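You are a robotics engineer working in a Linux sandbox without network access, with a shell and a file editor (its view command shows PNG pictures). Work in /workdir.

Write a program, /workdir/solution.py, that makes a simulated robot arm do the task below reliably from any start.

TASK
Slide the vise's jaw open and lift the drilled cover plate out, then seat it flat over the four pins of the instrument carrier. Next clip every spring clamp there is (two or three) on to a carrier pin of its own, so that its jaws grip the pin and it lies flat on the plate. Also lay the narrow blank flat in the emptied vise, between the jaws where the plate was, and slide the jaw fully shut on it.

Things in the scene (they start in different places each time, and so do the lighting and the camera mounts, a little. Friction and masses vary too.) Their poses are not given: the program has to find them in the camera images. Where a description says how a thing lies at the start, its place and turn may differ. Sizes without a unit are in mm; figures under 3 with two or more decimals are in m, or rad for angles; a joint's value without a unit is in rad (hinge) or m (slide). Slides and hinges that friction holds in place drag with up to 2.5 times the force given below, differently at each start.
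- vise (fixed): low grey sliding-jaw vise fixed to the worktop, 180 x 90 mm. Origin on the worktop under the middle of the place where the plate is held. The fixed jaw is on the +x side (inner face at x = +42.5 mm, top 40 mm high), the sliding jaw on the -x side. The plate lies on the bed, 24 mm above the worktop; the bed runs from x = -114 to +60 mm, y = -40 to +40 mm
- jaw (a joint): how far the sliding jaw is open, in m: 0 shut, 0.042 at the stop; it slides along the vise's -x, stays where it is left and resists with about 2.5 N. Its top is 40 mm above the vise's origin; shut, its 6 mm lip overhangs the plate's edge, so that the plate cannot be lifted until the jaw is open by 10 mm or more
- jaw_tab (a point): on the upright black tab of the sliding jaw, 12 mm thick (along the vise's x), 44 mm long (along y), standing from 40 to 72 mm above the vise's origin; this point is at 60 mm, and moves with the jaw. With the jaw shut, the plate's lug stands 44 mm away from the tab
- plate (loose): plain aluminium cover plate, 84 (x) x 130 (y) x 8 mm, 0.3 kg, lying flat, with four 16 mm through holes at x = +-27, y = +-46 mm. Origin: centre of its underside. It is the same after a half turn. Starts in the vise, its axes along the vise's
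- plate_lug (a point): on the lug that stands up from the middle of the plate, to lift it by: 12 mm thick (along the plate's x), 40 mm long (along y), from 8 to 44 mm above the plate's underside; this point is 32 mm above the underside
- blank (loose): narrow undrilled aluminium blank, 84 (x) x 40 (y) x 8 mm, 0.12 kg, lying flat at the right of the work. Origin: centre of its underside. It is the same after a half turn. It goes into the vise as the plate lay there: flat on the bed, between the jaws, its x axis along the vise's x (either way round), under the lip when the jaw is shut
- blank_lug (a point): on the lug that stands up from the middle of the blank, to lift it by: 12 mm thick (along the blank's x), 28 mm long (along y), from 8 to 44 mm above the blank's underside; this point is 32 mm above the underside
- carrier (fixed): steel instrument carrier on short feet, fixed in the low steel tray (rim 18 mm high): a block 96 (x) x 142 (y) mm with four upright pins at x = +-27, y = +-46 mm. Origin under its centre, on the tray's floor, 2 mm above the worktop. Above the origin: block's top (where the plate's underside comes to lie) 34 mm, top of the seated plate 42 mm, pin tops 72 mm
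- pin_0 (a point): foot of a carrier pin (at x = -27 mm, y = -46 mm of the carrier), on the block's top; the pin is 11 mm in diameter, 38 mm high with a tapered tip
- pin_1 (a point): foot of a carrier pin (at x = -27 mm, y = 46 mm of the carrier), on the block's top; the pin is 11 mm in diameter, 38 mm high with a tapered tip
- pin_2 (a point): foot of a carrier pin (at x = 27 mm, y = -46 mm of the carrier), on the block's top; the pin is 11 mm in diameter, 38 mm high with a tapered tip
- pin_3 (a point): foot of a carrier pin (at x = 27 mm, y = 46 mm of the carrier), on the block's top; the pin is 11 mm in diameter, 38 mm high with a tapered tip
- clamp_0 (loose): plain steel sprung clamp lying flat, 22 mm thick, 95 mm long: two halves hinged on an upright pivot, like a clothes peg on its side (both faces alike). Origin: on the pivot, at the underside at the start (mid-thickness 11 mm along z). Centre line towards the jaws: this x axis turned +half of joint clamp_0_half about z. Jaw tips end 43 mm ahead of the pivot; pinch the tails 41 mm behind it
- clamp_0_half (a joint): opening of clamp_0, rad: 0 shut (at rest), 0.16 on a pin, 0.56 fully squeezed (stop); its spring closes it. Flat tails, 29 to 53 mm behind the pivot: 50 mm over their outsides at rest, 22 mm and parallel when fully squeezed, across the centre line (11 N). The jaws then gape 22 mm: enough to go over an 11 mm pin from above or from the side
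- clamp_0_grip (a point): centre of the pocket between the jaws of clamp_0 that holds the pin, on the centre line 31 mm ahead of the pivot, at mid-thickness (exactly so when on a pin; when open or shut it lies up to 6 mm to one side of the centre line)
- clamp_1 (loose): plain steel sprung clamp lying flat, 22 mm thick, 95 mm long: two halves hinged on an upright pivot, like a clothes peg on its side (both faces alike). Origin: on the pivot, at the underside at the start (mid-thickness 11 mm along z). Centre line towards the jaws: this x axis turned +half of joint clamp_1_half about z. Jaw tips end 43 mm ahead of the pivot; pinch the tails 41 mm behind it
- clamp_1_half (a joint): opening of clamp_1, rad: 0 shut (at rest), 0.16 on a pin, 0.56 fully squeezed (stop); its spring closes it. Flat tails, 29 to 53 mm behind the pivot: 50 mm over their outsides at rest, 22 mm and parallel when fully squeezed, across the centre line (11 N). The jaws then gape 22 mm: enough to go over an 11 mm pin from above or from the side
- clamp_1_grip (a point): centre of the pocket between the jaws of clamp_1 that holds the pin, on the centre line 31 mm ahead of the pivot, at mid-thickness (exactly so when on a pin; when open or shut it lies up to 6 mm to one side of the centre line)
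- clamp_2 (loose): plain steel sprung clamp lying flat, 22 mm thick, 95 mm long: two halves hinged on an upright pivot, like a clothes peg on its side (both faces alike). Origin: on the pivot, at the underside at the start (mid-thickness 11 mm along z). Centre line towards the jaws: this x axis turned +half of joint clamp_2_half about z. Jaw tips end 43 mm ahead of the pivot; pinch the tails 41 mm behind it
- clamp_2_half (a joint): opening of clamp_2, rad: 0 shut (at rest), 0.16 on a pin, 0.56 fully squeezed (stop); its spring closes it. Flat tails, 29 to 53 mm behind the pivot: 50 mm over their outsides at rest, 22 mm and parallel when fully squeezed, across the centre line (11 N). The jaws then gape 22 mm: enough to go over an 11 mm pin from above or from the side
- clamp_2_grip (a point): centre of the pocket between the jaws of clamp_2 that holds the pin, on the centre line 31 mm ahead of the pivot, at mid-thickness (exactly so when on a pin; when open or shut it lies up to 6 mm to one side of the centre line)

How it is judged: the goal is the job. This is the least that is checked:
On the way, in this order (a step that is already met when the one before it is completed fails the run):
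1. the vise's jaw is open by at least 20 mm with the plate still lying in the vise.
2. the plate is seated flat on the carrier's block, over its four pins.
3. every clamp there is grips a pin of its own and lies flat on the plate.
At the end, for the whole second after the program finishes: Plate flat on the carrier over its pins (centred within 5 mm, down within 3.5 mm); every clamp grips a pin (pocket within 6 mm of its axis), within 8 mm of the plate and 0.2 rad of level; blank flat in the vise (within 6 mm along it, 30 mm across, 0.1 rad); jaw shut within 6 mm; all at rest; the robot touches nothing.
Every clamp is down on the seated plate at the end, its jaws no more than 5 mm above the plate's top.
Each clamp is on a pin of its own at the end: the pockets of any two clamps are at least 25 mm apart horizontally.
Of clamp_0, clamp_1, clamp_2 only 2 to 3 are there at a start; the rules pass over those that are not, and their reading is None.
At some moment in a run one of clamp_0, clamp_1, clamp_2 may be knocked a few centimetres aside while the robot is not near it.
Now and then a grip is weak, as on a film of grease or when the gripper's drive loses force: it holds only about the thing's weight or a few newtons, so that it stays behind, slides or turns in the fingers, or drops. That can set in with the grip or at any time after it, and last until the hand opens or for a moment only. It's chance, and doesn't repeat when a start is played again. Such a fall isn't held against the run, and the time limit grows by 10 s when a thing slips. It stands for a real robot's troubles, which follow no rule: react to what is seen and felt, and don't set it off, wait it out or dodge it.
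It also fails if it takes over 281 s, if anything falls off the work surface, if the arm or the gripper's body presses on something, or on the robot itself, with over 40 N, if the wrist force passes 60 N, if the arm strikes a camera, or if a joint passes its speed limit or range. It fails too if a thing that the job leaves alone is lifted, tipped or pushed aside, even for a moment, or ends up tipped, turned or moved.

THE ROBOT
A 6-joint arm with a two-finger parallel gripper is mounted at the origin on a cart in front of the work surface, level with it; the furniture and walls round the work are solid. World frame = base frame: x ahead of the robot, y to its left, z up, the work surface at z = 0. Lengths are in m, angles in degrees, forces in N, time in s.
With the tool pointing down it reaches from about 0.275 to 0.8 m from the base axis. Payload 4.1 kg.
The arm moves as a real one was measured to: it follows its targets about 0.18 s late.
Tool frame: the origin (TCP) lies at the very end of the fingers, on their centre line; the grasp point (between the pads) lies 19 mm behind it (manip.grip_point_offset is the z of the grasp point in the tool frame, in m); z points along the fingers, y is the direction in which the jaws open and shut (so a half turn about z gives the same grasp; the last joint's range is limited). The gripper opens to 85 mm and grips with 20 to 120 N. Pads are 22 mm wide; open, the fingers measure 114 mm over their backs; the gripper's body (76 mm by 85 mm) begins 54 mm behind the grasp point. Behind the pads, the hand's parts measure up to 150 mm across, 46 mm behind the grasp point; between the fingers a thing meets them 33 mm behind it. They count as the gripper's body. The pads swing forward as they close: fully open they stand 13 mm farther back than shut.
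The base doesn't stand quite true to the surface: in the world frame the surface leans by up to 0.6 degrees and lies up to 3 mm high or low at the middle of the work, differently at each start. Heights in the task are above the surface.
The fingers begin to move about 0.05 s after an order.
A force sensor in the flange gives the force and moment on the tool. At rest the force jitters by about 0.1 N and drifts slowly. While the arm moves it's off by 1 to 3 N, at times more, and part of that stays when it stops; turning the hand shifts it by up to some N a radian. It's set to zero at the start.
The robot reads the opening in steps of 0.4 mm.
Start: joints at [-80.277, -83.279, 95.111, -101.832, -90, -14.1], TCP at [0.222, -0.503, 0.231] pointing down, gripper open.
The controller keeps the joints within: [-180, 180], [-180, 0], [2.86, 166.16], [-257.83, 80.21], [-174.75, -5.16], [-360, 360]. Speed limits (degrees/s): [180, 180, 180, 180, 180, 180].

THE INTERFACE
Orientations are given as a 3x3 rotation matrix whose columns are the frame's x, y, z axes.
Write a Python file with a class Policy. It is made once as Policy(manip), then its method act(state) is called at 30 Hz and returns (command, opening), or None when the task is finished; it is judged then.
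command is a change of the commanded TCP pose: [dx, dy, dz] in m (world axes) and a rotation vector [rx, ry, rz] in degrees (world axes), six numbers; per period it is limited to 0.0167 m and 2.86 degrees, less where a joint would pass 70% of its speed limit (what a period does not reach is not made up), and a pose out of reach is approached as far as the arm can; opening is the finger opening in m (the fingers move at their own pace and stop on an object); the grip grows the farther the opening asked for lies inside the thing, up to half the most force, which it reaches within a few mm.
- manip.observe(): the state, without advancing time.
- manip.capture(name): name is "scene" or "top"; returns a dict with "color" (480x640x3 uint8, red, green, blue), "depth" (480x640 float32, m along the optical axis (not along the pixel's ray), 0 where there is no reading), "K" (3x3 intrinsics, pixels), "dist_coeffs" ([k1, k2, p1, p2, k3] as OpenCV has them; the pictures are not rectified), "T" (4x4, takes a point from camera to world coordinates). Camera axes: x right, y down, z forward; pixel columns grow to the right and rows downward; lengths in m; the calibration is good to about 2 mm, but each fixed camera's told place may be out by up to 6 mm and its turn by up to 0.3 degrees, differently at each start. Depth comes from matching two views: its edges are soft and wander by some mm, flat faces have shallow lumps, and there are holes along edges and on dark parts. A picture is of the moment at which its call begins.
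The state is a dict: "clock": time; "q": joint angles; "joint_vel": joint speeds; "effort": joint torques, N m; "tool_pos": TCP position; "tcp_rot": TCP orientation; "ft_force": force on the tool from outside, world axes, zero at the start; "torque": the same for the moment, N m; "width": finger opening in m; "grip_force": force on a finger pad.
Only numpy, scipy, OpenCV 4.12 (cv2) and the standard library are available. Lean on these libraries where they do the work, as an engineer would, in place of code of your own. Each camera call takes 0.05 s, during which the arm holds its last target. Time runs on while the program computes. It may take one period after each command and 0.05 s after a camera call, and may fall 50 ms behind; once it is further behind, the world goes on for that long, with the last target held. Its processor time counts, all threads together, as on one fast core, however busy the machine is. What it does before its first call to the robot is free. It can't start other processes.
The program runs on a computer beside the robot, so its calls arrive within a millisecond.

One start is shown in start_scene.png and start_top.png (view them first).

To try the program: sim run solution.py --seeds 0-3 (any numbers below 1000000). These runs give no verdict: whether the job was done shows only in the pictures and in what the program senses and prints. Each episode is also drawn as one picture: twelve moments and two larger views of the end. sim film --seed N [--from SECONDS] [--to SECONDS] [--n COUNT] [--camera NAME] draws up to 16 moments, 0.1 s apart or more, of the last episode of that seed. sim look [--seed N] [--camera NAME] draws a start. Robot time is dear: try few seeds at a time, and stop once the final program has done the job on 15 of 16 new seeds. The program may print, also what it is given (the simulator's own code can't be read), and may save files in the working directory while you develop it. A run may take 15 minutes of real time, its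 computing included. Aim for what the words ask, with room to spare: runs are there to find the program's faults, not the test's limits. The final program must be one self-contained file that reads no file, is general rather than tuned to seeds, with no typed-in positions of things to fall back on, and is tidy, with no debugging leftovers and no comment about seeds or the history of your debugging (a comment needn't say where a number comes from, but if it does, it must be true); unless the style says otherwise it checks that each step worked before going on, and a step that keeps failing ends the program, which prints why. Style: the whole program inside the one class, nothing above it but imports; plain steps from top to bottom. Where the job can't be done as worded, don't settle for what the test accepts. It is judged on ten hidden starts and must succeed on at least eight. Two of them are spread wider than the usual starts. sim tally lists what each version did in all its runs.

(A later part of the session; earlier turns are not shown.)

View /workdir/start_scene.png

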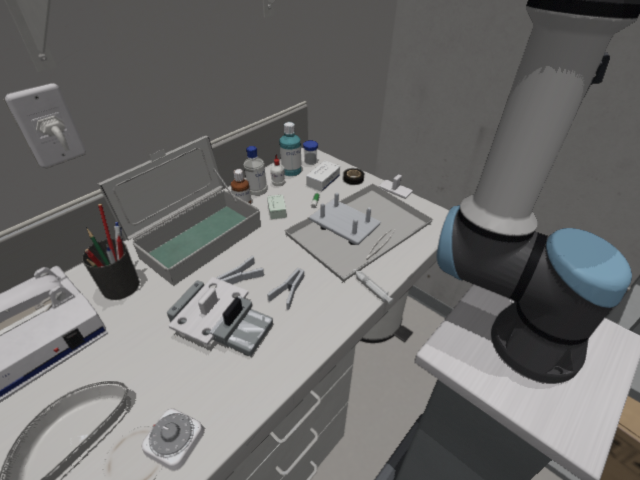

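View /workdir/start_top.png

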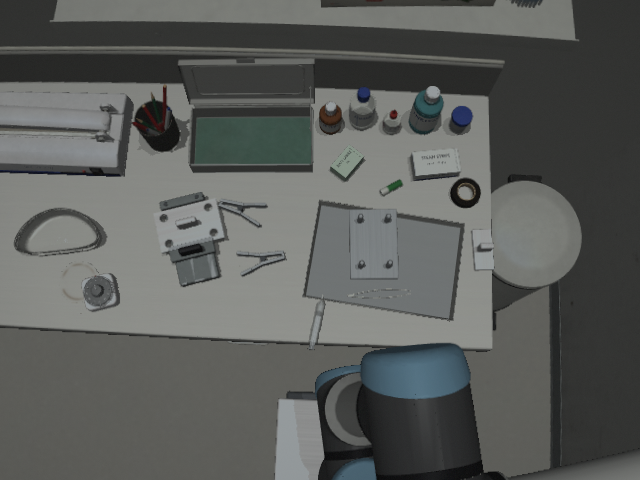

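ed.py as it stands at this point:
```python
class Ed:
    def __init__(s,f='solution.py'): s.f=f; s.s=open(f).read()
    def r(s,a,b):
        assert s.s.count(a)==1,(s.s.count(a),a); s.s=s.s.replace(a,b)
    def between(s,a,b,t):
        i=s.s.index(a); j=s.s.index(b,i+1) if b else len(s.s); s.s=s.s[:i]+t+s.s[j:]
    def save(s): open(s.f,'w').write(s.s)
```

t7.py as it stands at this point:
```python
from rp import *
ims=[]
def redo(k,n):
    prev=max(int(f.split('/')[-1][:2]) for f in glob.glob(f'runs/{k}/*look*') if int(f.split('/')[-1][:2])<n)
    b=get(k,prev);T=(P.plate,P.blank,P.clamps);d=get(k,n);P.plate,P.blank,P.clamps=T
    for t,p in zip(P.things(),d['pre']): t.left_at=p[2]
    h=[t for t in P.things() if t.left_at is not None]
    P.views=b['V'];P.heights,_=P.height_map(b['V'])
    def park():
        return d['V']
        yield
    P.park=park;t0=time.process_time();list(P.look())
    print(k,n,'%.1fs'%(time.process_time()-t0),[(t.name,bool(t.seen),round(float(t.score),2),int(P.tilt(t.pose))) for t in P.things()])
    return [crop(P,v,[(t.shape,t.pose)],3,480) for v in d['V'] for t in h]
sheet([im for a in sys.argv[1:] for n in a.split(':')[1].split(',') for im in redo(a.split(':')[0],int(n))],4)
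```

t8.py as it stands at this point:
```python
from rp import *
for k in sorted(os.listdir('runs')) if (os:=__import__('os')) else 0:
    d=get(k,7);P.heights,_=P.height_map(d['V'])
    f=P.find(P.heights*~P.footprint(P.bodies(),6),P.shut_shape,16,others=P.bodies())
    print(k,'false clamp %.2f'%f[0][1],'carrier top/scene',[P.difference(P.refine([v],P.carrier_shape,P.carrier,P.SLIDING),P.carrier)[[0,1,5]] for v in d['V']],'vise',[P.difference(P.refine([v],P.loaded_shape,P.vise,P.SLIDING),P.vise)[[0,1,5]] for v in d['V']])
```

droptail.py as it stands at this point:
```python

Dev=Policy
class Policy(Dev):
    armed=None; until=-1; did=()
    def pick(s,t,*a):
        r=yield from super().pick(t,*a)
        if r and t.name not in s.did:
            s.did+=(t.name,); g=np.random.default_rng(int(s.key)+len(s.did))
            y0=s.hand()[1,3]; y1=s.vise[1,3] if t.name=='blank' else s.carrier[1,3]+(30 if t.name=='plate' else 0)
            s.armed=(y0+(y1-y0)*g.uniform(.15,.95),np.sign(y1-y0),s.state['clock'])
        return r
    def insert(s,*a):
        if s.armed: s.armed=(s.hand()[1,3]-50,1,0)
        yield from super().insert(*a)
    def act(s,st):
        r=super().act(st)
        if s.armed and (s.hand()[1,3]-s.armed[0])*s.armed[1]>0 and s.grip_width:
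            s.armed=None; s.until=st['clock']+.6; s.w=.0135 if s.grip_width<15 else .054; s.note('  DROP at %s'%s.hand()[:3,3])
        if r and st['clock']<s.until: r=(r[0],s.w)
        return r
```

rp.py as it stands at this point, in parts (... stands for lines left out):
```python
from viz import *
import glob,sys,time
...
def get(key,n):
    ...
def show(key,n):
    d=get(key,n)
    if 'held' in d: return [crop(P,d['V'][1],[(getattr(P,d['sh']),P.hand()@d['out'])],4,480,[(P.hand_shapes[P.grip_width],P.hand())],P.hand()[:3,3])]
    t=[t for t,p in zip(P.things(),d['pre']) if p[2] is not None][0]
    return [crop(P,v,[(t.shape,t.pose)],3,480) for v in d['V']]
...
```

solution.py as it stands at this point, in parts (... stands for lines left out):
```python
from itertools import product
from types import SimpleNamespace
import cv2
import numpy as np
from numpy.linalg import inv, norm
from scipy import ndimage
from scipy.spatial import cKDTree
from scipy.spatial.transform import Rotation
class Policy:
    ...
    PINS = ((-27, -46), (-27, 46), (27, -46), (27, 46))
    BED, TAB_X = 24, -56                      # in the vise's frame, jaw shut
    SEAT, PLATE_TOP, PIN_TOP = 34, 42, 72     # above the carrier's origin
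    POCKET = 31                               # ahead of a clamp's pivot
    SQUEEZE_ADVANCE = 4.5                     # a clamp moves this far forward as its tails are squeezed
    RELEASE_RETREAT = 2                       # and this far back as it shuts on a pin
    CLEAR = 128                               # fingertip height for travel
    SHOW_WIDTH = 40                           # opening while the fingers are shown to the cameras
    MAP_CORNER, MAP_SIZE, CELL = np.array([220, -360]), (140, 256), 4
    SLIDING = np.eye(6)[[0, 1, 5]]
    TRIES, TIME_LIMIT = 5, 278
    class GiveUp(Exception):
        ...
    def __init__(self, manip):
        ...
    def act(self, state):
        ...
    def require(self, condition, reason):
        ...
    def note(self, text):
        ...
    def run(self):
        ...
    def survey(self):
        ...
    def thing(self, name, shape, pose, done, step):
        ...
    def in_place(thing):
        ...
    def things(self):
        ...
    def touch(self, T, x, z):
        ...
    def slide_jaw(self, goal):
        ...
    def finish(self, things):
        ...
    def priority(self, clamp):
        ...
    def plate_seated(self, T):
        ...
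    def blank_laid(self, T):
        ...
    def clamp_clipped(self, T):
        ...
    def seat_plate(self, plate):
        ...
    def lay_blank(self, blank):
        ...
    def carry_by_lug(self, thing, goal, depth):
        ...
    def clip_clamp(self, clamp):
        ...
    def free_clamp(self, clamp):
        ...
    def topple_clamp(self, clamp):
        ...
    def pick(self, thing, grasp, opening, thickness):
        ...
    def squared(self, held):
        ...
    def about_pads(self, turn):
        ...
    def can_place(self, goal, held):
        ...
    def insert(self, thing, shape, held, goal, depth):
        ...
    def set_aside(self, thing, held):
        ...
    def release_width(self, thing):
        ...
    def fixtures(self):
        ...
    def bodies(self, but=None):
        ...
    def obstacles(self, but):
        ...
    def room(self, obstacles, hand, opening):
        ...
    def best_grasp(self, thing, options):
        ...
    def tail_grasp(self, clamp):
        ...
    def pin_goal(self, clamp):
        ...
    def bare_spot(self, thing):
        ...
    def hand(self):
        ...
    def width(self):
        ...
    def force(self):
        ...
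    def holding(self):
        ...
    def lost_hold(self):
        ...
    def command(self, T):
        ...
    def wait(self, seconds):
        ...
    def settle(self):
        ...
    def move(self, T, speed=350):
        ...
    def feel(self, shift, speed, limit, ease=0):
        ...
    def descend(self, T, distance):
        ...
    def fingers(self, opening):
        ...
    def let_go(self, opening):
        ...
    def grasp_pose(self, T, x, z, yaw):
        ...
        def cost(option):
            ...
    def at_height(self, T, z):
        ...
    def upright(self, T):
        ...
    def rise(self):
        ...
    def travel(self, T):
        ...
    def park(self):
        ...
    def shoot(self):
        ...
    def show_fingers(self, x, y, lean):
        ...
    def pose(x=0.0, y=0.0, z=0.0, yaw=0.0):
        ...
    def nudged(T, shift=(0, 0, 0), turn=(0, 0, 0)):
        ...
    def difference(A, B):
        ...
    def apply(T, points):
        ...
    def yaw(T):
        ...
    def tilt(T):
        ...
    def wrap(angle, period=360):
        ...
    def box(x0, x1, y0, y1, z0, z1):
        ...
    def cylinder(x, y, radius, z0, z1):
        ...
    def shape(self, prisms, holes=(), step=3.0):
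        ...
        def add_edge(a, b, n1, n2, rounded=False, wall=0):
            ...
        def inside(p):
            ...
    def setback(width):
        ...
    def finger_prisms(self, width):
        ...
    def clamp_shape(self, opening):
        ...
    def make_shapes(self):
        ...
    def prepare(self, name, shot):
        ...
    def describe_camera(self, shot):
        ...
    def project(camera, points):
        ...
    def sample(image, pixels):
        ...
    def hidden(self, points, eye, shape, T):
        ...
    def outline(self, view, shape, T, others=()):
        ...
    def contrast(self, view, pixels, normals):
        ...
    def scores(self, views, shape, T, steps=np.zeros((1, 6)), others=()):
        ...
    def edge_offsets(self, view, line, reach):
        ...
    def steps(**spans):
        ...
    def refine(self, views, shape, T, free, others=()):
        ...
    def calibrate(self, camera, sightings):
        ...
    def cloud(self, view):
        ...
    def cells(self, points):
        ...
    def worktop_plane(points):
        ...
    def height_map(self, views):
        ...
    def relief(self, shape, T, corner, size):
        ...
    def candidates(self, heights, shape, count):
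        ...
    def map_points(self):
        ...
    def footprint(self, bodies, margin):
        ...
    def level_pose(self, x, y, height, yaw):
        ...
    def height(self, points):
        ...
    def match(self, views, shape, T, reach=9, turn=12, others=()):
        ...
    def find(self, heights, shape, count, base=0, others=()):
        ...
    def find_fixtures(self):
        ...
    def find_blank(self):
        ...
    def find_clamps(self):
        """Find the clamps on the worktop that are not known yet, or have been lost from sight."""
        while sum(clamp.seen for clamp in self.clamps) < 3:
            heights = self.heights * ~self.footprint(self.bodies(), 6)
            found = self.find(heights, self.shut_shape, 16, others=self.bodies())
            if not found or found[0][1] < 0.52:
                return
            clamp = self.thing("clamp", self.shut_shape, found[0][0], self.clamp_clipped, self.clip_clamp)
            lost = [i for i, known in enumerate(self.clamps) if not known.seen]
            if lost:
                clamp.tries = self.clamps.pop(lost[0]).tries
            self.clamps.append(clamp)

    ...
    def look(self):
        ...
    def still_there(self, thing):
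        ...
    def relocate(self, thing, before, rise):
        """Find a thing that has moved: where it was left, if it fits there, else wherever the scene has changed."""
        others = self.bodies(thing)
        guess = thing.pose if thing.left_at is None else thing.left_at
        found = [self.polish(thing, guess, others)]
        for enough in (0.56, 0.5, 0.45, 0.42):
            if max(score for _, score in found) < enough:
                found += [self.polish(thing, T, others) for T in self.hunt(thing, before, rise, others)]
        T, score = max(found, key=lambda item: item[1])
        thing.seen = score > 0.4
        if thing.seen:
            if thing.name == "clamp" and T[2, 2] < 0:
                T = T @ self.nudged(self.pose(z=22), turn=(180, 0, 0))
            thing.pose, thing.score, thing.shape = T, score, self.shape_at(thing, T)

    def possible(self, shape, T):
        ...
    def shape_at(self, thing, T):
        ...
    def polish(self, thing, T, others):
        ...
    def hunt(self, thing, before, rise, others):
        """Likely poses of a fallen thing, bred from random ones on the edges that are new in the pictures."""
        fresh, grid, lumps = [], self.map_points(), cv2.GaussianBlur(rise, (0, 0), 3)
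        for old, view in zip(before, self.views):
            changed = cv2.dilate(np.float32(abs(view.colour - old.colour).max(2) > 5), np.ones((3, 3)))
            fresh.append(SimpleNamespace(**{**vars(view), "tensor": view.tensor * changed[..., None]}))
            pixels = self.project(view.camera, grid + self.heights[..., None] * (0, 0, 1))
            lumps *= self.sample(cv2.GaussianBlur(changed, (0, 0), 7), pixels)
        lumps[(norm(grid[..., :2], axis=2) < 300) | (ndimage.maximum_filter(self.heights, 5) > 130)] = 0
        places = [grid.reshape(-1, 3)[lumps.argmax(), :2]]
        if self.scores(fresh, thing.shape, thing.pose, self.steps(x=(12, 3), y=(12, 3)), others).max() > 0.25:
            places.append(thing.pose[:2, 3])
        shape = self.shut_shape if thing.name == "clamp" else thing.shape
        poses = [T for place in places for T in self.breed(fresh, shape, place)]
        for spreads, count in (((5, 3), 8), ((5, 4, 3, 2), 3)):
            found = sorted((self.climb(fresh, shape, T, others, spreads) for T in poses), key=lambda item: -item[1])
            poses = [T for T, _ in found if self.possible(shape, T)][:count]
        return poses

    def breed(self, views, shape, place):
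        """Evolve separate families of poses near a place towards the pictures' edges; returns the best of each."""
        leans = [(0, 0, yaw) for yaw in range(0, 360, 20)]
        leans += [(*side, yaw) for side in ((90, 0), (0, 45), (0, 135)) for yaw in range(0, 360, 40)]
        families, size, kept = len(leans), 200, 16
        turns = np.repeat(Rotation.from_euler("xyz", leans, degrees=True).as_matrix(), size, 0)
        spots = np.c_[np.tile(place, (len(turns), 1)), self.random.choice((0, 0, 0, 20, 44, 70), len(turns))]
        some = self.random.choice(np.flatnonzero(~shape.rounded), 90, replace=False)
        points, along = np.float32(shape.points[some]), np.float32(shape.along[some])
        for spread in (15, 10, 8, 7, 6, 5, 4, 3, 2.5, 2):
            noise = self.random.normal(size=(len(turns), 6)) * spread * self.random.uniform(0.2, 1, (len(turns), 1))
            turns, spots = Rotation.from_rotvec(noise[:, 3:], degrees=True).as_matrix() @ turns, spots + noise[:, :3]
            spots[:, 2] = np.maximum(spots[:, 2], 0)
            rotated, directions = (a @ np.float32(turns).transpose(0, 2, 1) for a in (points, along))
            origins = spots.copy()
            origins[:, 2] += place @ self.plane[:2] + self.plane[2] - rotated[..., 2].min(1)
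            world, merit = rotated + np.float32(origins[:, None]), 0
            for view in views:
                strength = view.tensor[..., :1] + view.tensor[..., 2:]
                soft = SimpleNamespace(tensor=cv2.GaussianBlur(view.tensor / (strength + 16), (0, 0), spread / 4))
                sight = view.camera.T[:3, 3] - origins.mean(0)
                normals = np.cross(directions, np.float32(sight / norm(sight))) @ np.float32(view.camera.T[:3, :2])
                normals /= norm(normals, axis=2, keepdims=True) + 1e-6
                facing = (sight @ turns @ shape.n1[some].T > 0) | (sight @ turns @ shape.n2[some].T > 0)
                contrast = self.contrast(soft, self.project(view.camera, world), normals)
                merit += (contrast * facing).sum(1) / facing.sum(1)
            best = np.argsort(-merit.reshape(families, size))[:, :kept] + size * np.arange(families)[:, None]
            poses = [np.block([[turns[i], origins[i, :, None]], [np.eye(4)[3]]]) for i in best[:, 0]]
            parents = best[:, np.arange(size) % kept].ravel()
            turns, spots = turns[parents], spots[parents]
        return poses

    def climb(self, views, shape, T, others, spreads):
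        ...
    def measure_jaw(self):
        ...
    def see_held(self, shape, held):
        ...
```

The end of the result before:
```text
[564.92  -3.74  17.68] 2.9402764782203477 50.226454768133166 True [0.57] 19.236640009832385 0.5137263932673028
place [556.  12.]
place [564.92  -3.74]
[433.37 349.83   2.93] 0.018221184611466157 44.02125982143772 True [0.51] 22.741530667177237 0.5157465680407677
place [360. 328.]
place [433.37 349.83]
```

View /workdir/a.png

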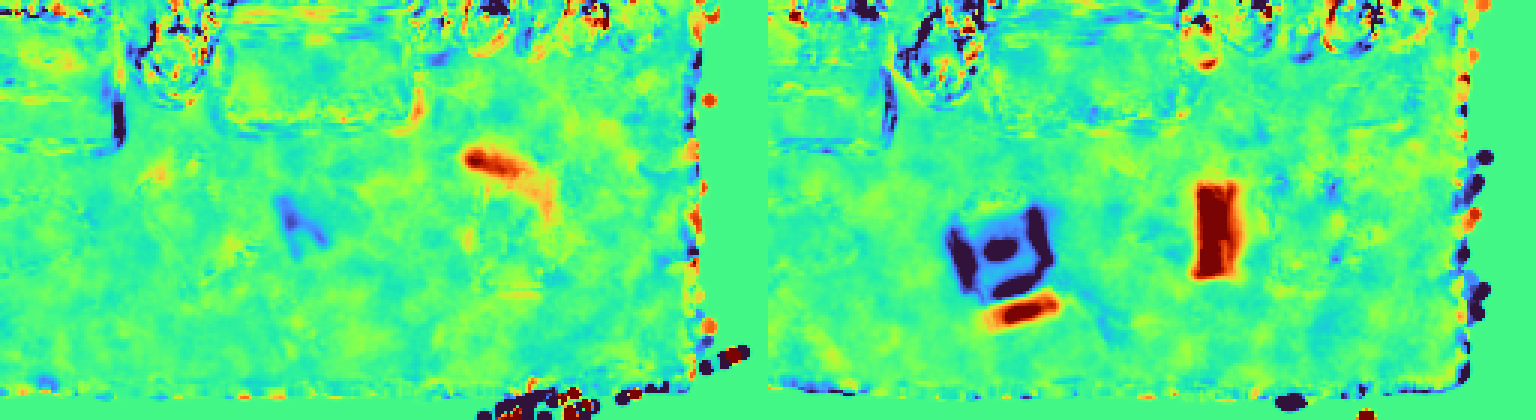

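```bash
cd /workdir; export OPENBLAS_NUM_THREADS=1; python3 - <<'E'
from ed import Ed
e=Ed()
e.r('''        for enough in (0.56, 0.5, 0.45, 0.42):
            if max(score for _, score in found) < enough:
                found += [self.polish(thing, T, others) for T in self.hunt(thing, before, rise, others)]
''','''        if found[0][1] < 0.56:
            fresh, places = self.changes(before, rise)
            rise = np.where(self.footprint([(thing.shape, thing.pose)], 6), self.heights, rise)
            for place in (places[0], thing.pose[:2, 3], places[1], places[0], places[0]):
                found += [self.polish(thing, T, others) for T in self.hunt(thing, fresh, rise, place, others)]
                if max(score for _, score in found) > 0.49:
                    break
''')
e.between("    def hunt(","        for spreads, count",'''    def changes(self, before, rise):
        """The views with only their new edges, and the two likeliest places at which something has turned up."""
        fresh, grid, lumps = [], self.map_points(), cv2.GaussianBlur(np.clip(rise, 0, 20), (0, 0), 5)
        for old, view in zip(before, self.views):
            changed = cv2.dilate(np.float32(abs(view.colour - old.colour).max(2) > 5), np.ones((3, 3)))
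            fresh.append(SimpleNamespace(**{**vars(view), "tensor": view.tensor * changed[..., None]}))
            pixels = self.project(view.camera, grid + self.heights[..., None] * (0, 0, 1))
            lumps *= np.minimum(self.sample(cv2.GaussianBlur(changed, (0, 0), 9), pixels), 0.2)
        lumps[(norm(grid[..., :2], axis=2) < 300) | (ndimage.maximum_filter(self.heights, 5) > 130)] = 0
        lumps[self.footprint(self.fixtures()[1:2], 12)] *= 0.4
        peaks = lumps == ndimage.maximum_filter(lumps, 15)
        return fresh, grid[peaks][np.argsort(-lumps[peaks])[:2], :2]

    def hunt(self, thing, fresh, rise, place, others):
        """The likeliest poses of a thing that has fallen near a place."""
        shape = self.shut_shape if thing.name == "clamp" else thing.shape
        poses = self.breed(fresh, rise, shape, place)
''')
e.r('''def breed(self, views, shape, place):
        """Evolve separate families of poses near a place towards the pictures' edges; returns the best of each."""''','''def breed(self, views, rise, shape, place):
        """Evolve families of poses towards the edges and the rise in height; returns the best of each family."""''')
e.r("            world, merit = rotated + np.float32(origins[:, None]), 0\n","""            world = rotated + np.float32(origins[:, None])
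            cells = (world[..., 1::-1] - self.MAP_CORNER[::-1]) / self.CELL
            merit = 0.3 * np.clip(self.sample(rise, cells) / 8, 0, 1).mean(1)
            merit -= (self.height(world) > self.sample(self.heights, cells) + 35).mean(1)
""")
e.r("                normals /= norm(normals, axis=2, keepdims=True) + 1e-6\n","                length = norm(normals, axis=2) + 1e-6\n")
e.r("self.project(view.camera, world), normals)","self.project(view.camera, world), normals / length[..., None])")
e.r("(contrast * facing).sum(1)","(contrast * length * facing).sum(1)")
e.r("found[0][1] < 0.52:","found[0][1] < 0.51:")
e.save()
E
python3 t7.py 166303:9 167114:9 & python3 t7.py 152331:8 155530:9 & python3 t8.py | cut -c1-24 & python3 t7.py 152331:14,14,14; wait
```

```text
148960 false clamp 0.42 
152331 false clamp 0.38 
155530 false clamp 0.47 
155946 false clamp 0.43 
160028 false clamp 0.43 
166303 false clamp 0.44 
167114 false clamp 0.47 
182192 false clamp 0.43 
183261 false clamp 0.38 
152331 14 9.7s [('plate', True, 0.7, 0), ('blank', True, 0.62, 0), ('clamp', True, 0.66, 0), ('clamp', True, 0.52, 85), ('clamp', True, 0.61, 0)]
152331 14 9.5s [('plate', True, 0.7, 0), ('blank', True, 0.62, 0), ('clamp', True, 0.66, 0), ('clamp', True, 0.51, 86), ('clamp', True, 0.61, 0)]
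152331 14 7.9s [('plate', True, 0.7, 0), ('blank', True, 0.62, 0), ('clamp', True, 0.66, 0), ('clamp', True, 0.52, 86), ('clamp', True, 0.61, 0)]
152331 8 13.5s [('plate', True, 0.6, 16), ('blank', True, 0.62, 0), ('clamp', True, 0.67, 0), ('clamp', True, 0.61, 0), ('clamp', True, 0.61, 0)]
155530 9 40.6s [('plate', True, 0.48, 136), ('blank', True, 0.61, 0), ('clamp', True, 0.68, 0), ('clamp', True, 0.66, 0), ('clamp', True, 0.66, 0)]
166303 9 44.6s [('plate', True, 0.43, 133), ('blank', True, 0.58, 0), ('clamp', True, 0.66, 0), ('clamp', True, 0.64, 0), ('clamp', True, 0.65, 0)]
167114 9 38.6s [('plate', True, 0.47, 51), ('blank', True, 0.62, 0), ('clamp', True, 0.69, 0), ('clamp', True, 0.66, 0)]
```

```bash
cd /workdir; export OPENBLAS_NUM_THREADS=1; cat > t8.py <<'E'
from rp import *
import os
for k in sorted(os.listdir('runs')):
    d=get(k,7);P.heights,_=P.height_map(d['V'])
    f=P.find(P.heights*~P.footprint(P.bodies(),6),P.shut_shape,16,others=P.bodies())
    pv=lambda T,o:np.array([P.scores([v],P.shut_shape,T,others=o)[0] for v in d['V']])
    print(k,'false',*[(T[:2,3].round().tolist(),pv(T,P.bodies()).round(2).tolist()) for T,s in f[:2]],'true',*[pv(c.pose,P.bodies(c)) for c in P.clamps])
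E
python3 t8.py
```

```text
148960 false ([524.0, -152.0], [0.37, 0.49]) ([535.0, -48.0], [0.42, 0.35]) true [0.66 0.71] [0.66 0.71] [0.68 0.62]
152331 false ([528.0, -111.0], [0.39, 0.37]) ([426.0, 632.0], [0.29, 0.35]) true [0.66 0.67] [0.59 0.63] [0.6  0.61]
155530 false ([407.0, -195.0], [0.45, 0.49]) ([411.0, -197.0], [0.41, 0.44]) true [0.73 0.62] [0.62 0.69] [0.7 0.6]
155946 false ([413.0, 616.0], [0.45, 0.43]) ([417.0, 588.0], [0.41, 0.44]) true [0.68 0.67] [0.63 0.65] [0.65 0.65]
160028 false ([442.0, -197.0], [0.46, 0.4]) ([419.0, 594.0], [0.42, 0.39]) true [0.62 0.7 ] [0.65 0.62]
166303 false ([411.0, -198.0], [0.45, 0.42]) ([413.0, -197.0], [0.38, 0.41]) true [0.69 0.63] [0.62 0.66] [0.71 0.58]
167114 false ([410.0, -195.0], [0.46, 0.48]) ([423.0, 582.0], [0.36, 0.43]) true [0.74 0.62] [0.71 0.6 ]
182192 false ([412.0, 614.0], [0.41, 0.44]) ([410.0, 623.0], [0.33, 0.41]) true [0.72 0.65] [0.69 0.65] [0.65 0.65]
183261 false ([356.0, -169.0], [0.35, 0.42]) ([304.0, 95.0], [0.37, 0.32]) true [0.66 0.68] [0.69 0.65]
```

```bash
cd /workdir; export OPENBLAS_NUM_THREADS=1; python3 - <<'E'
from ed import Ed
e=Ed()
e.between("            found = self.find(heights, self.shut_shape, 16","            lost =",'''            # Beyond the two fixtures there are rims and clutter, so a fit must be better there to be believed.
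            found = [T for T, score in self.find(heights, self.shut_shape, 20, others=self.bodies())
                     if score > (0.52 if self.carrier[1, 3] < T[1, 3] < self.vise[1, 3] else 0.58)]
            if not found:
                return
            clamp = self.thing("clamp", self.shut_shape, found[0], self.clamp_clipped, self.clip_clamp)
''')
e.save()
E
sed -i "s/if r and t.name not in s.did:/if r and t.name not in s.did and (t.name!='plate' or s.key=='167114'):/; s/int(s.key)+len(s.did)/int(s.key)+['','plate','clamp','blank'].index(t.name)/" droptail.py
cat solution.py devtail.py droptail.py > drop.py;  time sim run drop.py --seeds 7-10 | grep -v "FORCE [23]"
```

```text
seed 7: ran (149.69 s, 68.46 s of it while the program computed)
  peaks (forces smoothed over 0.04 s; joint_speed as a share of its limit): {'wrist_N': 20.58, 'joint_speed': 0.55}
  printed:
    KEY 167114
     19.0 s:   touch -2.9
     25.2 s:   touch -2.3
     25.2 s: survey vise 0.63 car 0.64 plate 0.60 blank 0.62 clamp 0.69 clamp 0.65
     34.8 s:   jaw 33.5
     44.2 s:   DROP at [473.3  38.7 127.8]
     44.3 s:   weak True w 12.5 f 0.0
     44.9 s:   held [ 0.   9.8 -6.9 26.  -0.  -0. ] [8]
     44.9 s: setting the plate down for a new grip
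     44.9 s:   weak False w 7.4 f 0.0
     46.0 s: the plate fell
     47.3 s:   inserted plate z 67.6
     49.9 s:   reloc plate [-180.1  -22.4  -36.9  -73.2    9.1  152.6] sc 0.53 done (np.True_, np.False_) [9]
     49.9 s: the plate is not in place yet, trying again
     67.4 s: the fingers are blocked beside the plate
     70.2 s:   reloc plate [ 1.2  0.1 -0.7  0.  -0.1 -1.7] sc 0.50 done (np.True_, np.False_) [10]
     70.2 s: the plate is not in place yet, trying again
     88.5 s: the fingers are blocked beside the plate
     91.3 s:   reloc plate [ 1.1  0.1  0.9  0.1 -2.7  1. ] sc 0.51 done (np.True_, np.False_) [11]
     91.3 s: the plate is not in place yet, trying again
    110.9 s: the fingers are blocked beside the plate
    113.7 s:   reloc plate [ 4.9  1.3 -3.3 -0.3 -7.1 -2.1] sc 0.51 done (np.True_, np.False_) [12]
    113.7 s: the plate is not in place yet, trying again
    132.3 s: the fingers are blocked beside the plate
    135.1 s:   reloc plate [ 0. -0. -0.  0. -0. -0.] sc 0.50 done (np.False_, np.False_) [13]
    Gave up: cannot find the plate any more.
seed 8: ran (214.52 s, 13.82 s of it while the program computed)
  peaks (forces smoothed over 0.04 s; joint_speed as a share of its limit): {'wrist_N': 29.62, 'joint_speed': 0.67}
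  printed:
    KEY 152331
     18.8 s:   touch -1.3
     25.1 s:   touch -0.7
     25.1 s: survey vise 0.65 car 0.65 plate 0.63 blank 0.62 clamp 0.66 clamp 0.61 clamp 0.60
     35.1 s:   jaw 34.0
     52.9 s:   inserted plate z 0.6
     55.5 s:   reloc plate [-1.  -1.1 -0.6  0.  -0.  -0.4] sc 0.68 done (np.True_, np.True_) [9]
     55.5 s:   reloc clamp [ 6.2  3.  -0.   0.  -0.   3.8] sc 0.67 done (np.True_, np.False_) [9]
     68.8 s:   held [ 3.  -0.   1.5  0.   0.  -0. ] [10]
     70.6 s:   DROP at [559.7  54.9  96.5]
     70.7 s:   weak True w 20.8 f 29.2
     71.1 s:   weak False w 54.1 f 0.0
     71.6 s: the clamp fell
     73.2 s:   inserted clamp z 82.9
     75.5 s:   reloc clamp [  12.6   62.9 -110.5    0.2  -21.8    1. ] sc 0.64 done (np.True_, np.False_) [12]
     97.9 s:   inserted clamp z -0.9
    101.4 s:   reloc clamp [-2.4 -1.2  0.9 -0.   0.   3.1] sc 0.64 done (np.True_, np.True_) [15]
    119.4 s:   inserted clamp z -0.4
    122.8 s:   reloc clamp [-0.6 -1.8 -7.6  0.  -0.   0.4] sc 0.62 done (np.True_, np.False_) [18]
    122.8 s: the clamp is not in place yet, trying again
    128.1 s: the clamp seems to have moved
    130.4 s:   reloc clamp [-0. -0. -0.  0. -0. -0.] sc 0.62 done (np.True_, np.False_) [19]
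    130.4 s: the clamp is not in place yet, trying again
    140.7 s:   held [ 1.5 -0.   4.5 -0.  -6.  -0. ] [20]
    147.3 s:   inserted clamp z -0.2
    150.5 s:   reloc clamp [-3.4 -1.2  0.2  0.  -0.   1.7] sc 0.62 done (np.True_, np.True_) [22]
    150.5 s: the clamp is not in place yet, trying again
    159.3 s: setting the clamp down for a new grip
    174.7 s:   reloc clamp [ 1.6 -0.6  2.7 -0.   0.   1. ] sc 0.67 done (np.True_, np.False_) [23]
    174.7 s: the clamp is not in place yet, trying again
    193.0 s:   inserted clamp z -0.5
    196.4 s:   reloc clamp [-3.7 -0.   0.5 -0.   0.   0.3] sc 0.67 done (np.True_, np.True_) [26]
    196.4 s:   reloc plate [-0.3  0.1  0.  -0.   0.  -0.8] sc 0.60 done (np.True_, np.True_) [26]
    205.8 s:   DROP at [446.5   8.  127.9]
    205.8 s:   weak True w 12.5 f 0.0
    206.5 s:   weak False w 2.7 f 0.0
    207.1 s: the blank fell
    207.9 s:   inserted blank z 90.4
    211.0 s:   reloc blank [ -85.1 -155.   -80.8   20.6 -130.2  -67.4] sc 0.59 done (np.True_, np.False_) [28]
    211.0 s:   reloc clamp [-0.  -1.8  0.  -0.   0.   4.3] sc 0.65 done (np.True_, np.True_) [28]
    211.0 s: the blank is not in place yet, trying again
    Gave up: the blank has fallen over so that its lug cannot be gripped.
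seed 9: ran (159.81 s, 9.01 s of it while the program computed)
  peaks (forces smoothed over 0.04 s; joint_speed as a share of its limit): {'wrist_N': 26.36, 'joint_speed': 0.68}
  printed:
    KEY 155530
     18.8 s:   touch -1.6
     25.2 s:   touch 0.2
     25.2 s: survey vise 0.61 car 0.66 plate 0.62 blank 0.61 clamp 0.68 clamp 0.67 clamp 0.66
     35.3 s:   jaw 34.5
     53.1 s:   inserted plate z 0.6
     55.8 s:   reloc plate [-1.5 -0.6 -0.6  0.  -0.  -0.4] sc 0.68 done (np.True_, np.True_) [9]
     66.9 s:   held [ 3. -0.  3.  0.  0.  0.] [10]
     67.5 s:   DROP at [465.3 174.3 118.2]
     67.6 s:   weak True w 26.3 f 9.8
     68.3 s:   weak False w 43.1 f 0.0
     68.7 s: the clamp fell
     70.2 s:   inserted clamp z 85.2
     72.6 s:   reloc clamp [  -8.    12.4 -120.7   -5.9   10.5   13.7] sc 0.66 done (np.True_, np.False_) [12]
     90.2 s:   held [ 4.5 -0.   3.  -0.   6.  -0. ] [14]
     95.8 s:   inserted clamp z 1.1
     99.2 s:   reloc clamp [-3.5 -0.5 -1.1 -0.   0.   1.3] sc 0.65 done (np.True_, np.True_) [15]
    118.5 s:   inserted clamp z 0.4
    121.8 s:   reloc clamp [-3.1  0.6 -0.4  0.  -0.   0.1] sc 0.67 done (np.True_, np.True_) [18]
    121.8 s: the clamp is not in place yet, trying again
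    126.9 s: the fingers are blocked beside the clamp
    130.9 s:   reloc clamp [-0.1 -0.2  0.2  0.2  0.1  0.3] sc 0.66 done (np.True_, np.False_) [19]
    130.9 s: the clamp is not in place yet, trying again
    136.1 s: the fingers are blocked beside the clamp
    140.1 s:   reloc clamp [ 0.  0.  0. -0. -0.  0.] sc 0.66 done (np.True_, np.False_) [20]
    140.1 s: the clamp is not in place yet, trying again
    145.2 s: the fingers are blocked beside the clamp
    149.2 s:   reloc clamp [-0.   0.  -0.1  0.  -0.1 -0.1] sc 0.66 done (np.True_, np.False_) [21]
    149.2 s: the clamp is not in place yet, trying again
    154.3 s: the fingers are blocked beside the clamp
    158.3 s:   reloc clamp [ 0.   0.   0.  -0.1  0.1  0. ] sc 0.66 done (np.True_, np.False_) [22]
    Gave up: the clamp is not in place after 5 tries.
seed 10: ran (267.53 s, 25.0 s of it while the program computed)
  peaks (forces smoothed over 0.04 s; joint_speed as a share of its limit): {'wrist_N': 29.79, 'joint_speed': 0.62}
  printed:
    KEY 170696
     18.9 s:   touch -1.6
     25.1 s:   touch -1.1
     25.1 s: survey vise 0.58 car 0.56 plate 0.56 blank 0.56 clamp 0.62 clamp 0.59
     35.0 s:   jaw 33.5
     51.7 s:   inserted plate z 0.5
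     54.4 s:   reloc plate [-0.5 -1.  -0.5  0.   0.  -0.3] sc 0.67 done (np.True_, np.True_) [9]
     66.9 s:   held [ 1.5 -0.   1.5 -0.   0.  -0. ] [10]
     67.5 s:   DROP at [379.3 193.3 124.2]
     67.5 s:   weak True w 21.2 f 29.9
     68.2 s:   weak False w 43.1 f 0.0
     68.5 s: the clamp fell
     70.1 s:   inserted clamp z 81.2
     72.9 s:   reloc clamp [   6.4   18.8 -125.1   -0.    -0.     2.7] sc 0.60 done (np.True_, np.False_) [12]
     87.9 s:   held [ 3.   0.   1.5 -0.   0.   0. ] [13]
     94.9 s:   inserted clamp z 1.1
     98.1 s:   reloc clamp [-2.7 -1.3 -1.1 -0.  -0.   3.7] sc 0.62 done (np.True_, np.True_) [15]
     98.1 s: the clamp is not in place yet, trying again
    102.0 s: the clamp seems to have moved
    105.0 s:   reloc clamp [-0.1  0.  -0.   0.   0.  -0. ] sc 0.60 done (np.True_, np.False_) [16]
    105.0 s: the clamp is not in place yet, trying again
    115.9 s: setting the clamp down for a new grip
    131.0 s:   reloc clamp [-4.  -2.1  0.6  0.   0.   3. ] sc 0.65 done (np.True_, np.False_) [17]
    131.0 s: the clamp is not in place yet, trying again
    144.6 s:   held [ 4.5 -0.   4.5 -0.   0.  -0. ] [19]
    149.2 s: the clamp stopped 4 mm high
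    154.2 s: the clamp stopped 5 mm high
    159.5 s: the clamp stopped 4 mm high
    164.9 s: the clamp stopped 4 mm high
    170.4 s: the clamp stopped 4 mm high
    172.1 s:   inserted clamp z 4.1
    175.6 s:   reloc clamp [-2.4  2.5 -4.1  0.   0.  -0.2] sc 0.62 done (np.True_, np.True_) [25]
    186.4 s:   DROP at [462.2 264.6 128.1]
    186.4 s:   weak True w 12.5 f 0.0
    187.1 s:   weak False w 2.7 f 0.0
    187.3 s: the blank fell
    188.1 s:   inserted blank z 87.5
    191.3 s:   reloc blank [-11.5 -52.8 -90.9  97.6  -2.8  -0. ] sc 0.58 done (np.True_, np.False_) [27]
    191.3 s: the blank is not in place yet, trying again
    211.4 s: setting the blank down for a new grip
    222.0 s:   inserted blank z -12.2
    227.3 s:   reloc blank [  1.6  -2.9 -12.7  -0.1  58.  170.3] sc 0.51 done (np.True_, np.False_) [28]
    227.3 s: the blank is not in place yet, trying again
    248.8 s:   inserted blank z 0.2
    252.7 s:   reloc blank [-0.6 -0.8 -0.2  0.   0.  -0.2] sc 0.60 done (np.True_, np.True_) [30]
    262.1 s:   jaw -2.0
    265.3 s:   reloc blank [-5.4 -0.8 -0.  -0.  -0.   1.1] sc 0.60 done (np.True_, np.True_) [31]
    265.3 s: done: plate seated, 2 clamps clipped on, blank shut in the vise
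seed 7 drawn, picture: /workdir/pics/film_30_7.png
seed 8 drawn, picture: /workdir/pics/film_30_8.png
seed 9 drawn, picture: /workdir/pics/film_30_9.png
seed 10 drawn, picture: /workdir/pics/film_30_10.png
4 run

real	17m28.628s
user	0m0.093s
sys	0m0.032s
```

```bash
cd /workdir; export OPENBLAS_NUM_THREADS=1; sed -i 's/\],4,480,/],6,480,/; s/t.pose)\],3,480/t.pose)],5,480/' rp.py; python3 rp.py 167114:9 152331:12,18,16,17,28 155530:19,14 170696:18,19,20,15,25; sim film --seed 9 --from 125.9 --to 127 --n 4 --camera scene
```

View /workdir/a.png

```text
picture: /workdir/pics/part_3_9.png
```

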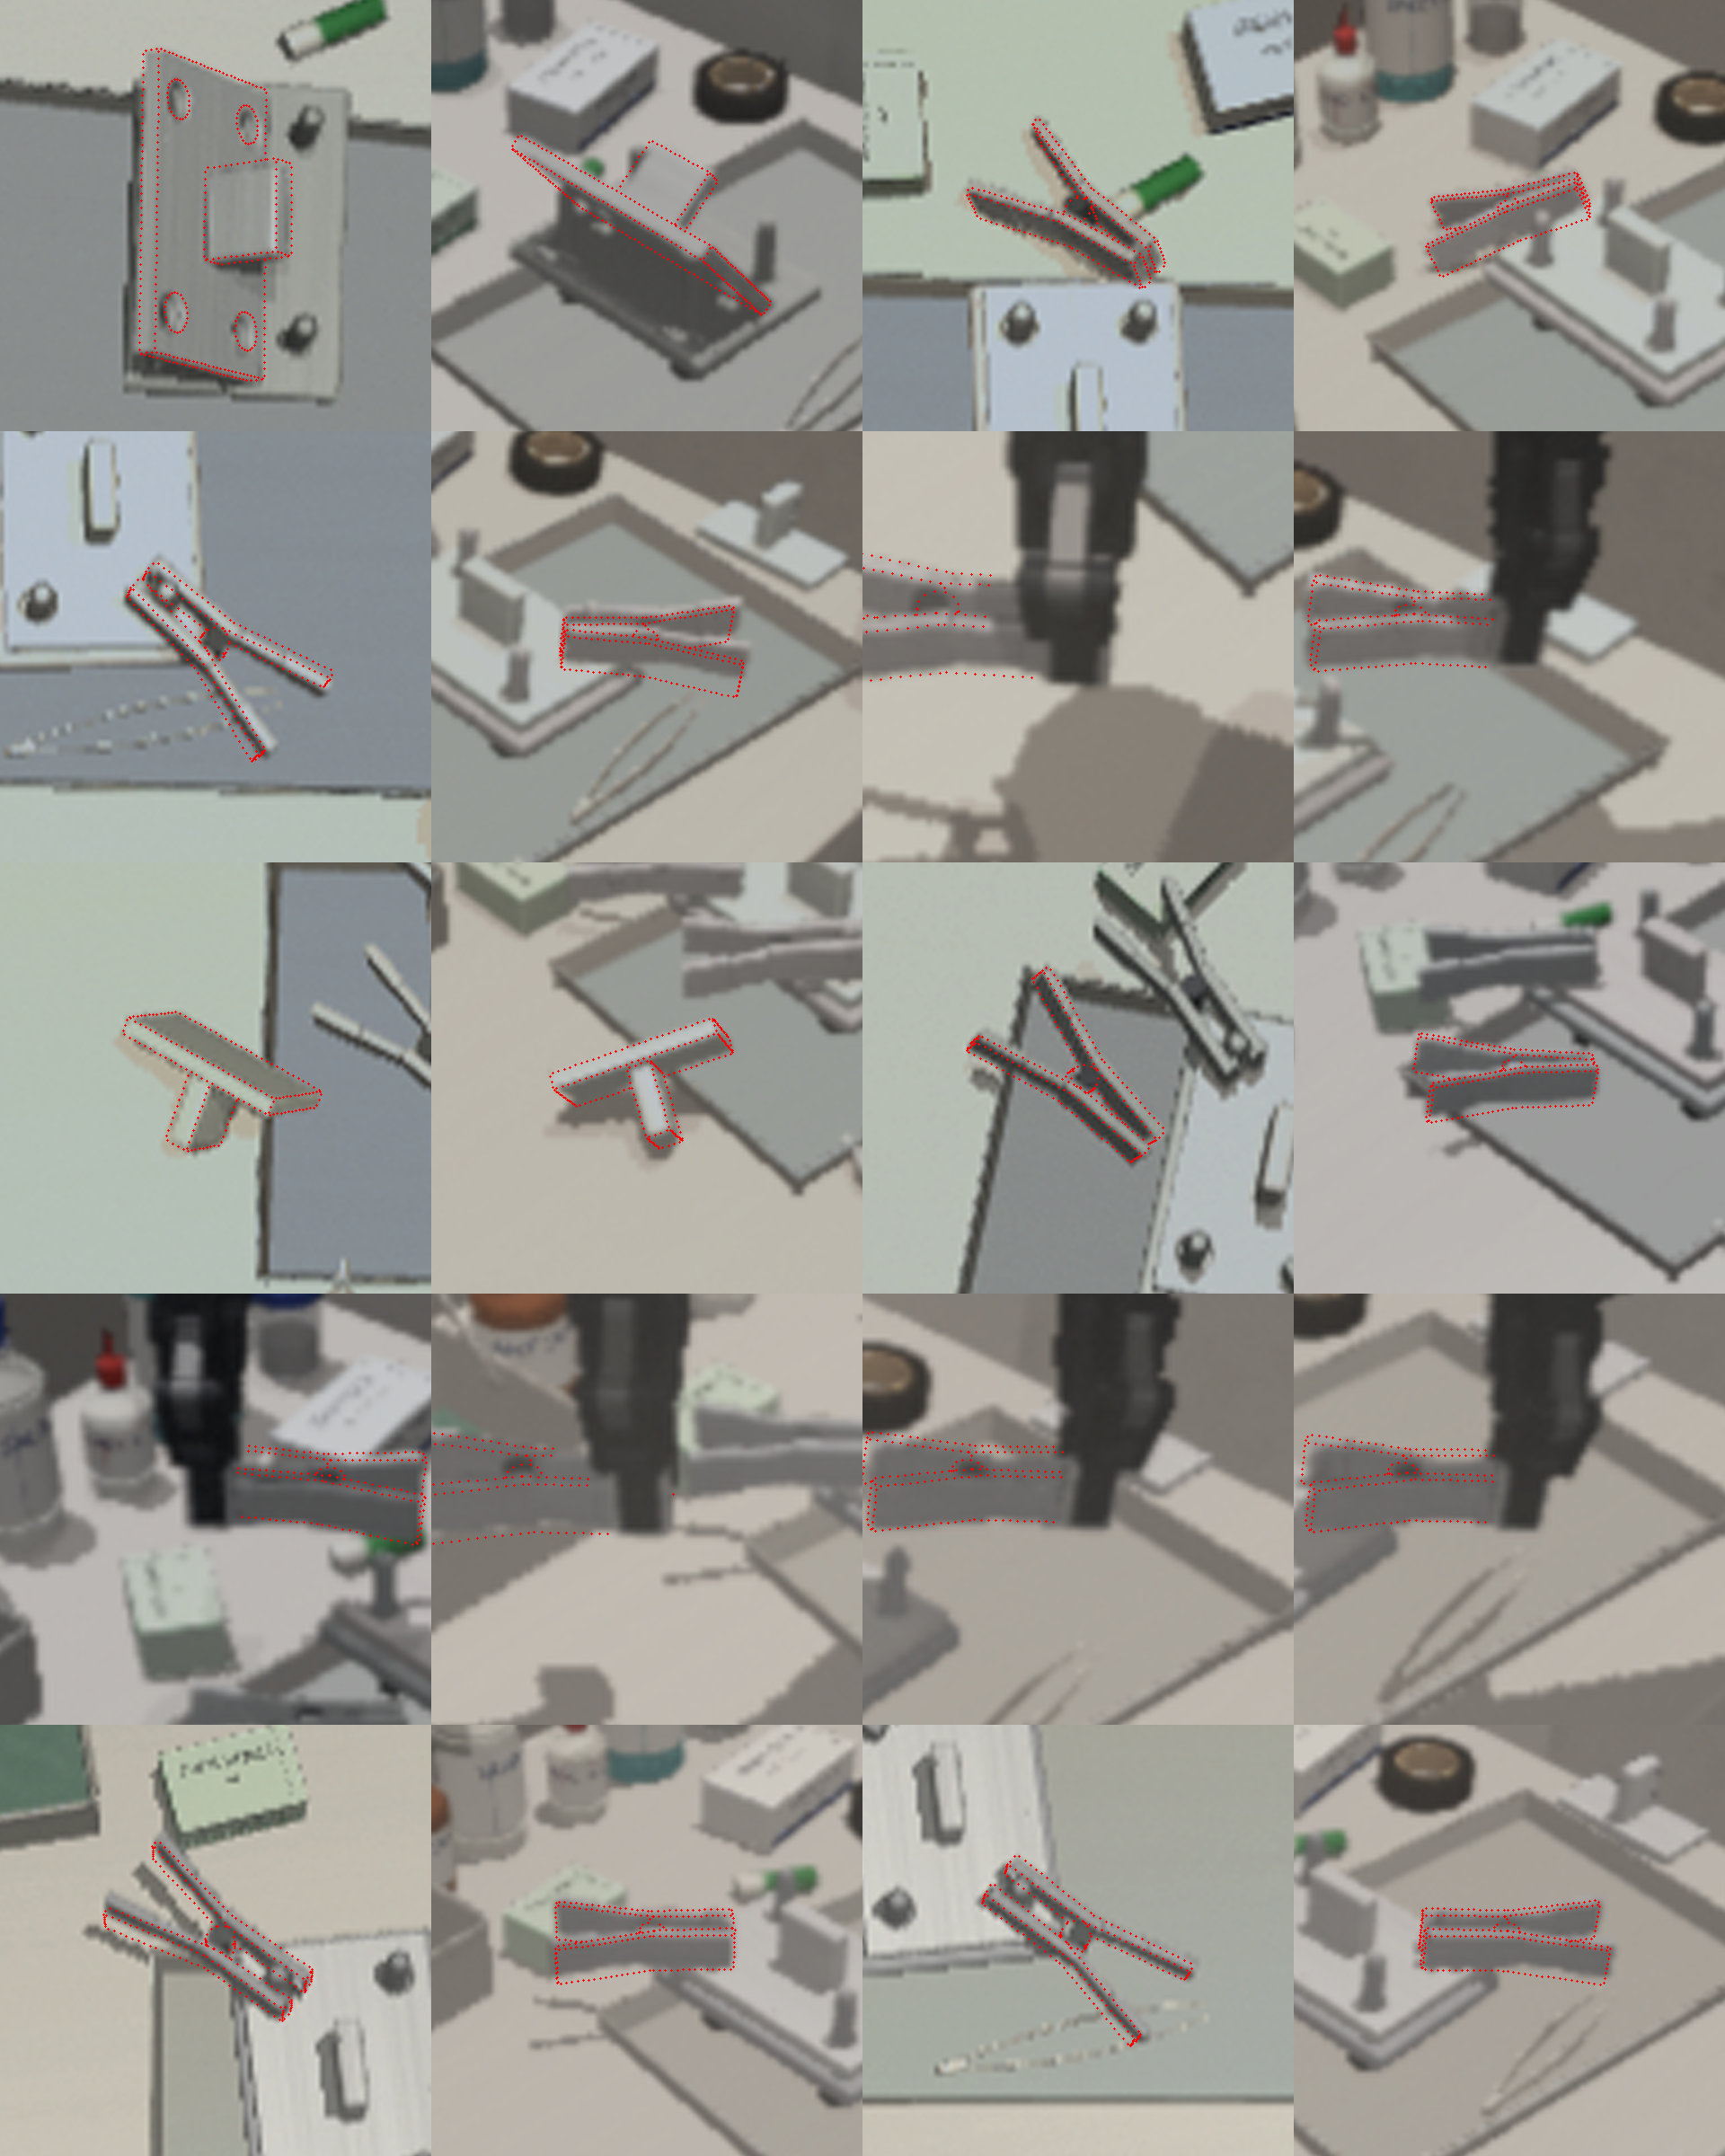

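```bash
cd /workdir; export OPENBLAS_NUM_THREADS=1; cat > t12.py <<'E'
from rp import *
mode=sys.argv[1]
if mode=='off':
    for s in(P.shut_shape,P.clipped_shape,P.squeezed_shape): s.wall*=0
D=[];C=[];G=[]
for f in sorted(glob.glob('runs/*/*')):
    _,k,n=f.split('/')
    if n[:2]=='07':
        d=get(k,7)
        for c in P.clamps:
            T,s=P.match(d['V'],c.shape,c.pose,others=P.bodies(c));T2=P.match(d['V'][1:],c.shape,T,3,2,P.bodies(c))[0]
            D.append([*P.difference(inv(T)@T2,np.eye(4))[[0,1,5]],s])
    elif f==sorted(glob.glob(f'runs/{k}/*look*'))[-1]:
        d=get(k,int(n[:2]))
        for c in P.clamps:
            if c.done(c.pose):
                T,s=P.match(d['V'],c.shape,c.pose,9,10,P.bodies(c));C.append([s,P.climb(d['V'],c.shape,T,P.bodies(c),(3,3,2,1))[1]-s])
    elif 'held' in n:
        d=get(k,int(n[:2]))
        if d['sh']!='squeezed_shape':continue
        P.shoot=lambda:d['V'];P.settle=lambda:iter(());sh=P.squeezed_shape
        try: next(P.see_held(sh,d['held']))
        except StopIteration as e: r=e.value
        O=[(P.hand_shapes[20],P.hand())];sc=[P.scores(d['V'][1:],sh,P.hand()@h,others=O)[0] for h in(d['held'],r)];G.append(sc[0])
        if r is not d['held']: print(mode,f,P.difference(inv(d['held'])@r,np.eye(4)),np.array(sc))
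D=np.array(D);print(mode,D.mean(0),D.std(0),D.min(0));print(np.array(C).T);print(np.sort(G))
d=get('152331',18)
for c,p in zip(P.clamps,d['pre'][2:]):
    if p[2] is not None: T,s=P.polish.__func__(P,c,p[2],P.bodies(c)) if setattr(P,'heights',P.height_map(d['V'])[0]) is None else 0;print(s,c.done(T))
E
python3 t12.py on > o1 & python3 t12.py off > o2; wait; cat o1 o2; rm o1 o2
```

```text
on runs/152331/10_held.pkl [ 3.  -0.   1.5  0.   0.  -0. ] [0.45 0.51]
on runs/152331/20_held.pkl [ 1.5 -0.   4.5 -0.  -6.  -0. ] [0.38 0.52]
on runs/155530/10_held.pkl [ 3. -0.  3.  0.  0.  0.] [0.45 0.55]
on runs/155530/14_held.pkl [ 4.5 -0.   3.  -0.   6.  -0. ] [0.46 0.58]
on runs/170696/10_held.pkl [ 1.5 -0.   1.5 -0.   0.  -0. ] [0.48 0.53]
on runs/170696/13_held.pkl [ 3.   0.   1.5 -0.   0.   0. ] [0.44 0.51]
on runs/170696/19_held.pkl [ 4.5 -0.   4.5 -0.   0.  -0. ] [0.34 0.43]
on runs/182192/17_held.pkl [ 1.5 -0.  -1.5  0.   2.  -0. ] [0.6  0.67]
on runs/183261/10_held.pkl [ 3.   0.  -1.5  0.  -0.   0. ] [0.5  0.58]
on [-0.8   0.06 -0.28  0.66] [1.41 1.43 1.36 0.02] [-5.68 -3.26 -3.39  0.6 ]
[[ 0.69  0.7   0.7   0.63  0.65  0.65  0.63  0.67  0.58  0.58  0.61  0.66  0.66  0.61  0.63  0.66  0.66  0.67  0.65]
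 [ 0.01  0.01  0.    0.01  0.01  0.02  0.04  0.01  0.03  0.02  0.02  0.03  0.01  0.02 -0.    0.02  0.02  0.01  0.03]]
[0.2  0.28 0.31 0.34 0.38 0.4  0.41 0.41 0.42 0.42 0.44 0.44 0.45 0.45 0.46 0.46 0.47 0.47 0.48 0.48 0.49 0.49 0.49 0.49 0.5  0.5  0.5  0.51 0.52 0.52 0.53 0.53 0.54 0.54 0.55 0.55 0.56 0.56 0.56
 0.57 0.57 0.58 0.58 0.58 0.58 0.59 0.6  0.61 0.62 0.62 0.65 0.66]
0.6149265334271137 False
off runs/152331/10_held.pkl [ 3.  -0.   1.5  0.   0.  -0. ] [0.45 0.51]
off runs/152331/20_held.pkl [ 1.5 -0.   4.5 -0.  -6.  -0. ] [0.38 0.52]
off runs/155530/10_held.pkl [ 3. -0.  3.  0.  0.  0.] [0.45 0.55]
off runs/155530/14_held.pkl [ 4.5 -0.   3.  -0.   6.  -0. ] [0.46 0.58]
off runs/170696/10_held.pkl [ 1.5 -0.   1.5 -0.   0.  -0. ] [0.47 0.53]
off runs/170696/13_held.pkl [ 3.   0.   1.5 -0.   0.   0. ] [0.44 0.51]
off runs/170696/19_held.pkl [ 4.5 -0.   4.5 -0.   0.  -0. ] [0.34 0.43]
off runs/182192/17_held.pkl [ 1.5 -0.  -1.5  0.   2.  -0. ] [0.6  0.67]
off runs/183261/10_held.pkl [ 3.   0.  -1.5  0.  -0.   0. ] [0.5  0.58]
off [-0.78  0.11 -0.07  0.66] [1.47 1.12 1.25 0.02] [-5.8  -2.48 -2.55  0.62]
[[ 0.7   0.7   0.7   0.63  0.66  0.65  0.63  0.67  0.59  0.59  0.61  0.67  0.67  0.61  0.64  0.66  0.66  0.67  0.65]
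 [ 0.    0.01  0.    0.02  0.01  0.02  0.04  0.01  0.03  0.02  0.03  0.02  0.02  0.02 -0.    0.02  0.02  0.01  0.03]]
[0.2  0.27 0.31 0.34 0.38 0.4  0.41 0.41 0.42 0.42 0.44 0.44 0.45 0.45 0.46 0.46 0.47 0.47 0.47 0.48 0.49 0.49 0.49 0.49 0.5  0.5  0.5  0.51 0.52 0.52 0.53 0.53 0.54 0.54 0.55 0.55 0.56 0.56 0.56
 0.57 0.57 0.57 0.58 0.58 0.58 0.59 0.6  0.61 0.62 0.62 0.65 0.66]
0.6132110960262456 False
```

```bash
cd /workdir; export OPENBLAS_NUM_THREADS=1; cat > t13.py <<'E'
from rp import *
d=get('152331',18);P.heights=P.height_map(d['V'])[0]
for c,p in zip(P.clamps,d['pre'][2:]):
    if p[2] is not None:
        g=p[2];print(P.height(g[:3,3]),P.height(c.pose[:3,3]),P.shape_at(c,g) is P.clipped_shape)
        T,s=P.match(d['V'],P.clipped_shape,P.level_pose(*g[:2,3],44,P.yaw(g)),9,10,P.bodies(c));print(s,P.difference(inv(g)@T,np.eye(4)),P.possible(P.clipped_shape,T))
        T2,s=P.polish(c,g,P.bodies(c));print(s,P.difference(inv(g)@T2,np.eye(4)))
        pts=P.apply(T,c.shape.skin);print(np.percentile(P.height(pts)-ndimage.maximum_filter(P.heights,5)[tuple(P.cells(pts)[0].T)],[50,90,94,100]))
S=[]
for f in sorted(glob.glob('runs/*/*held*')):
    _,k,n=f.split('/');d=get(k,int(n[:2]))
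    if d['sh']=='squeezed_shape' and d['out'] is d['held']: S.append((d['V'][1:],P.hand(),d['held']))
own=P.steps(x=(4,1),z=(3,1))
for o in(.52,.56,.6,.64,.68):
    sh=P.clamp_shape(o);sc=np.mean([P.scores(V,sh,h@H,np.c_[own[:,:3]@(h@H)[:3,:3].T,own[:,3:]],[(P.hand_shapes[20],h)]) for V,h,H in S],0);print(o,sc.max(),own[sc.argmax()])
E
python3 t13.py
```

```text
43.604937268197766 36.002150984906585 True
0.6701146825568031 [-0.5   0.17  0.4   0.   -0.   -0.41] False
0.0 [-0.5   0.17  0.4   0.   -0.   -0.41]
[ 5.32 31.5  34.83 43.13]
0.52 0.5095247967315213 [1. 0. 0. 0. 0. 0.]
0.56 0.5135863988752282 [1. 0. 0. 0. 0. 0.]
0.6 0.5110376521231769 [2. 0. 0. 0. 0. 0.]
0.64 0.5111452789346848 [2. 0. 0. 0. 0. 0.]
0.68 0.5098194730145997 [2. 0. 0. 0. 0. 0.]
```

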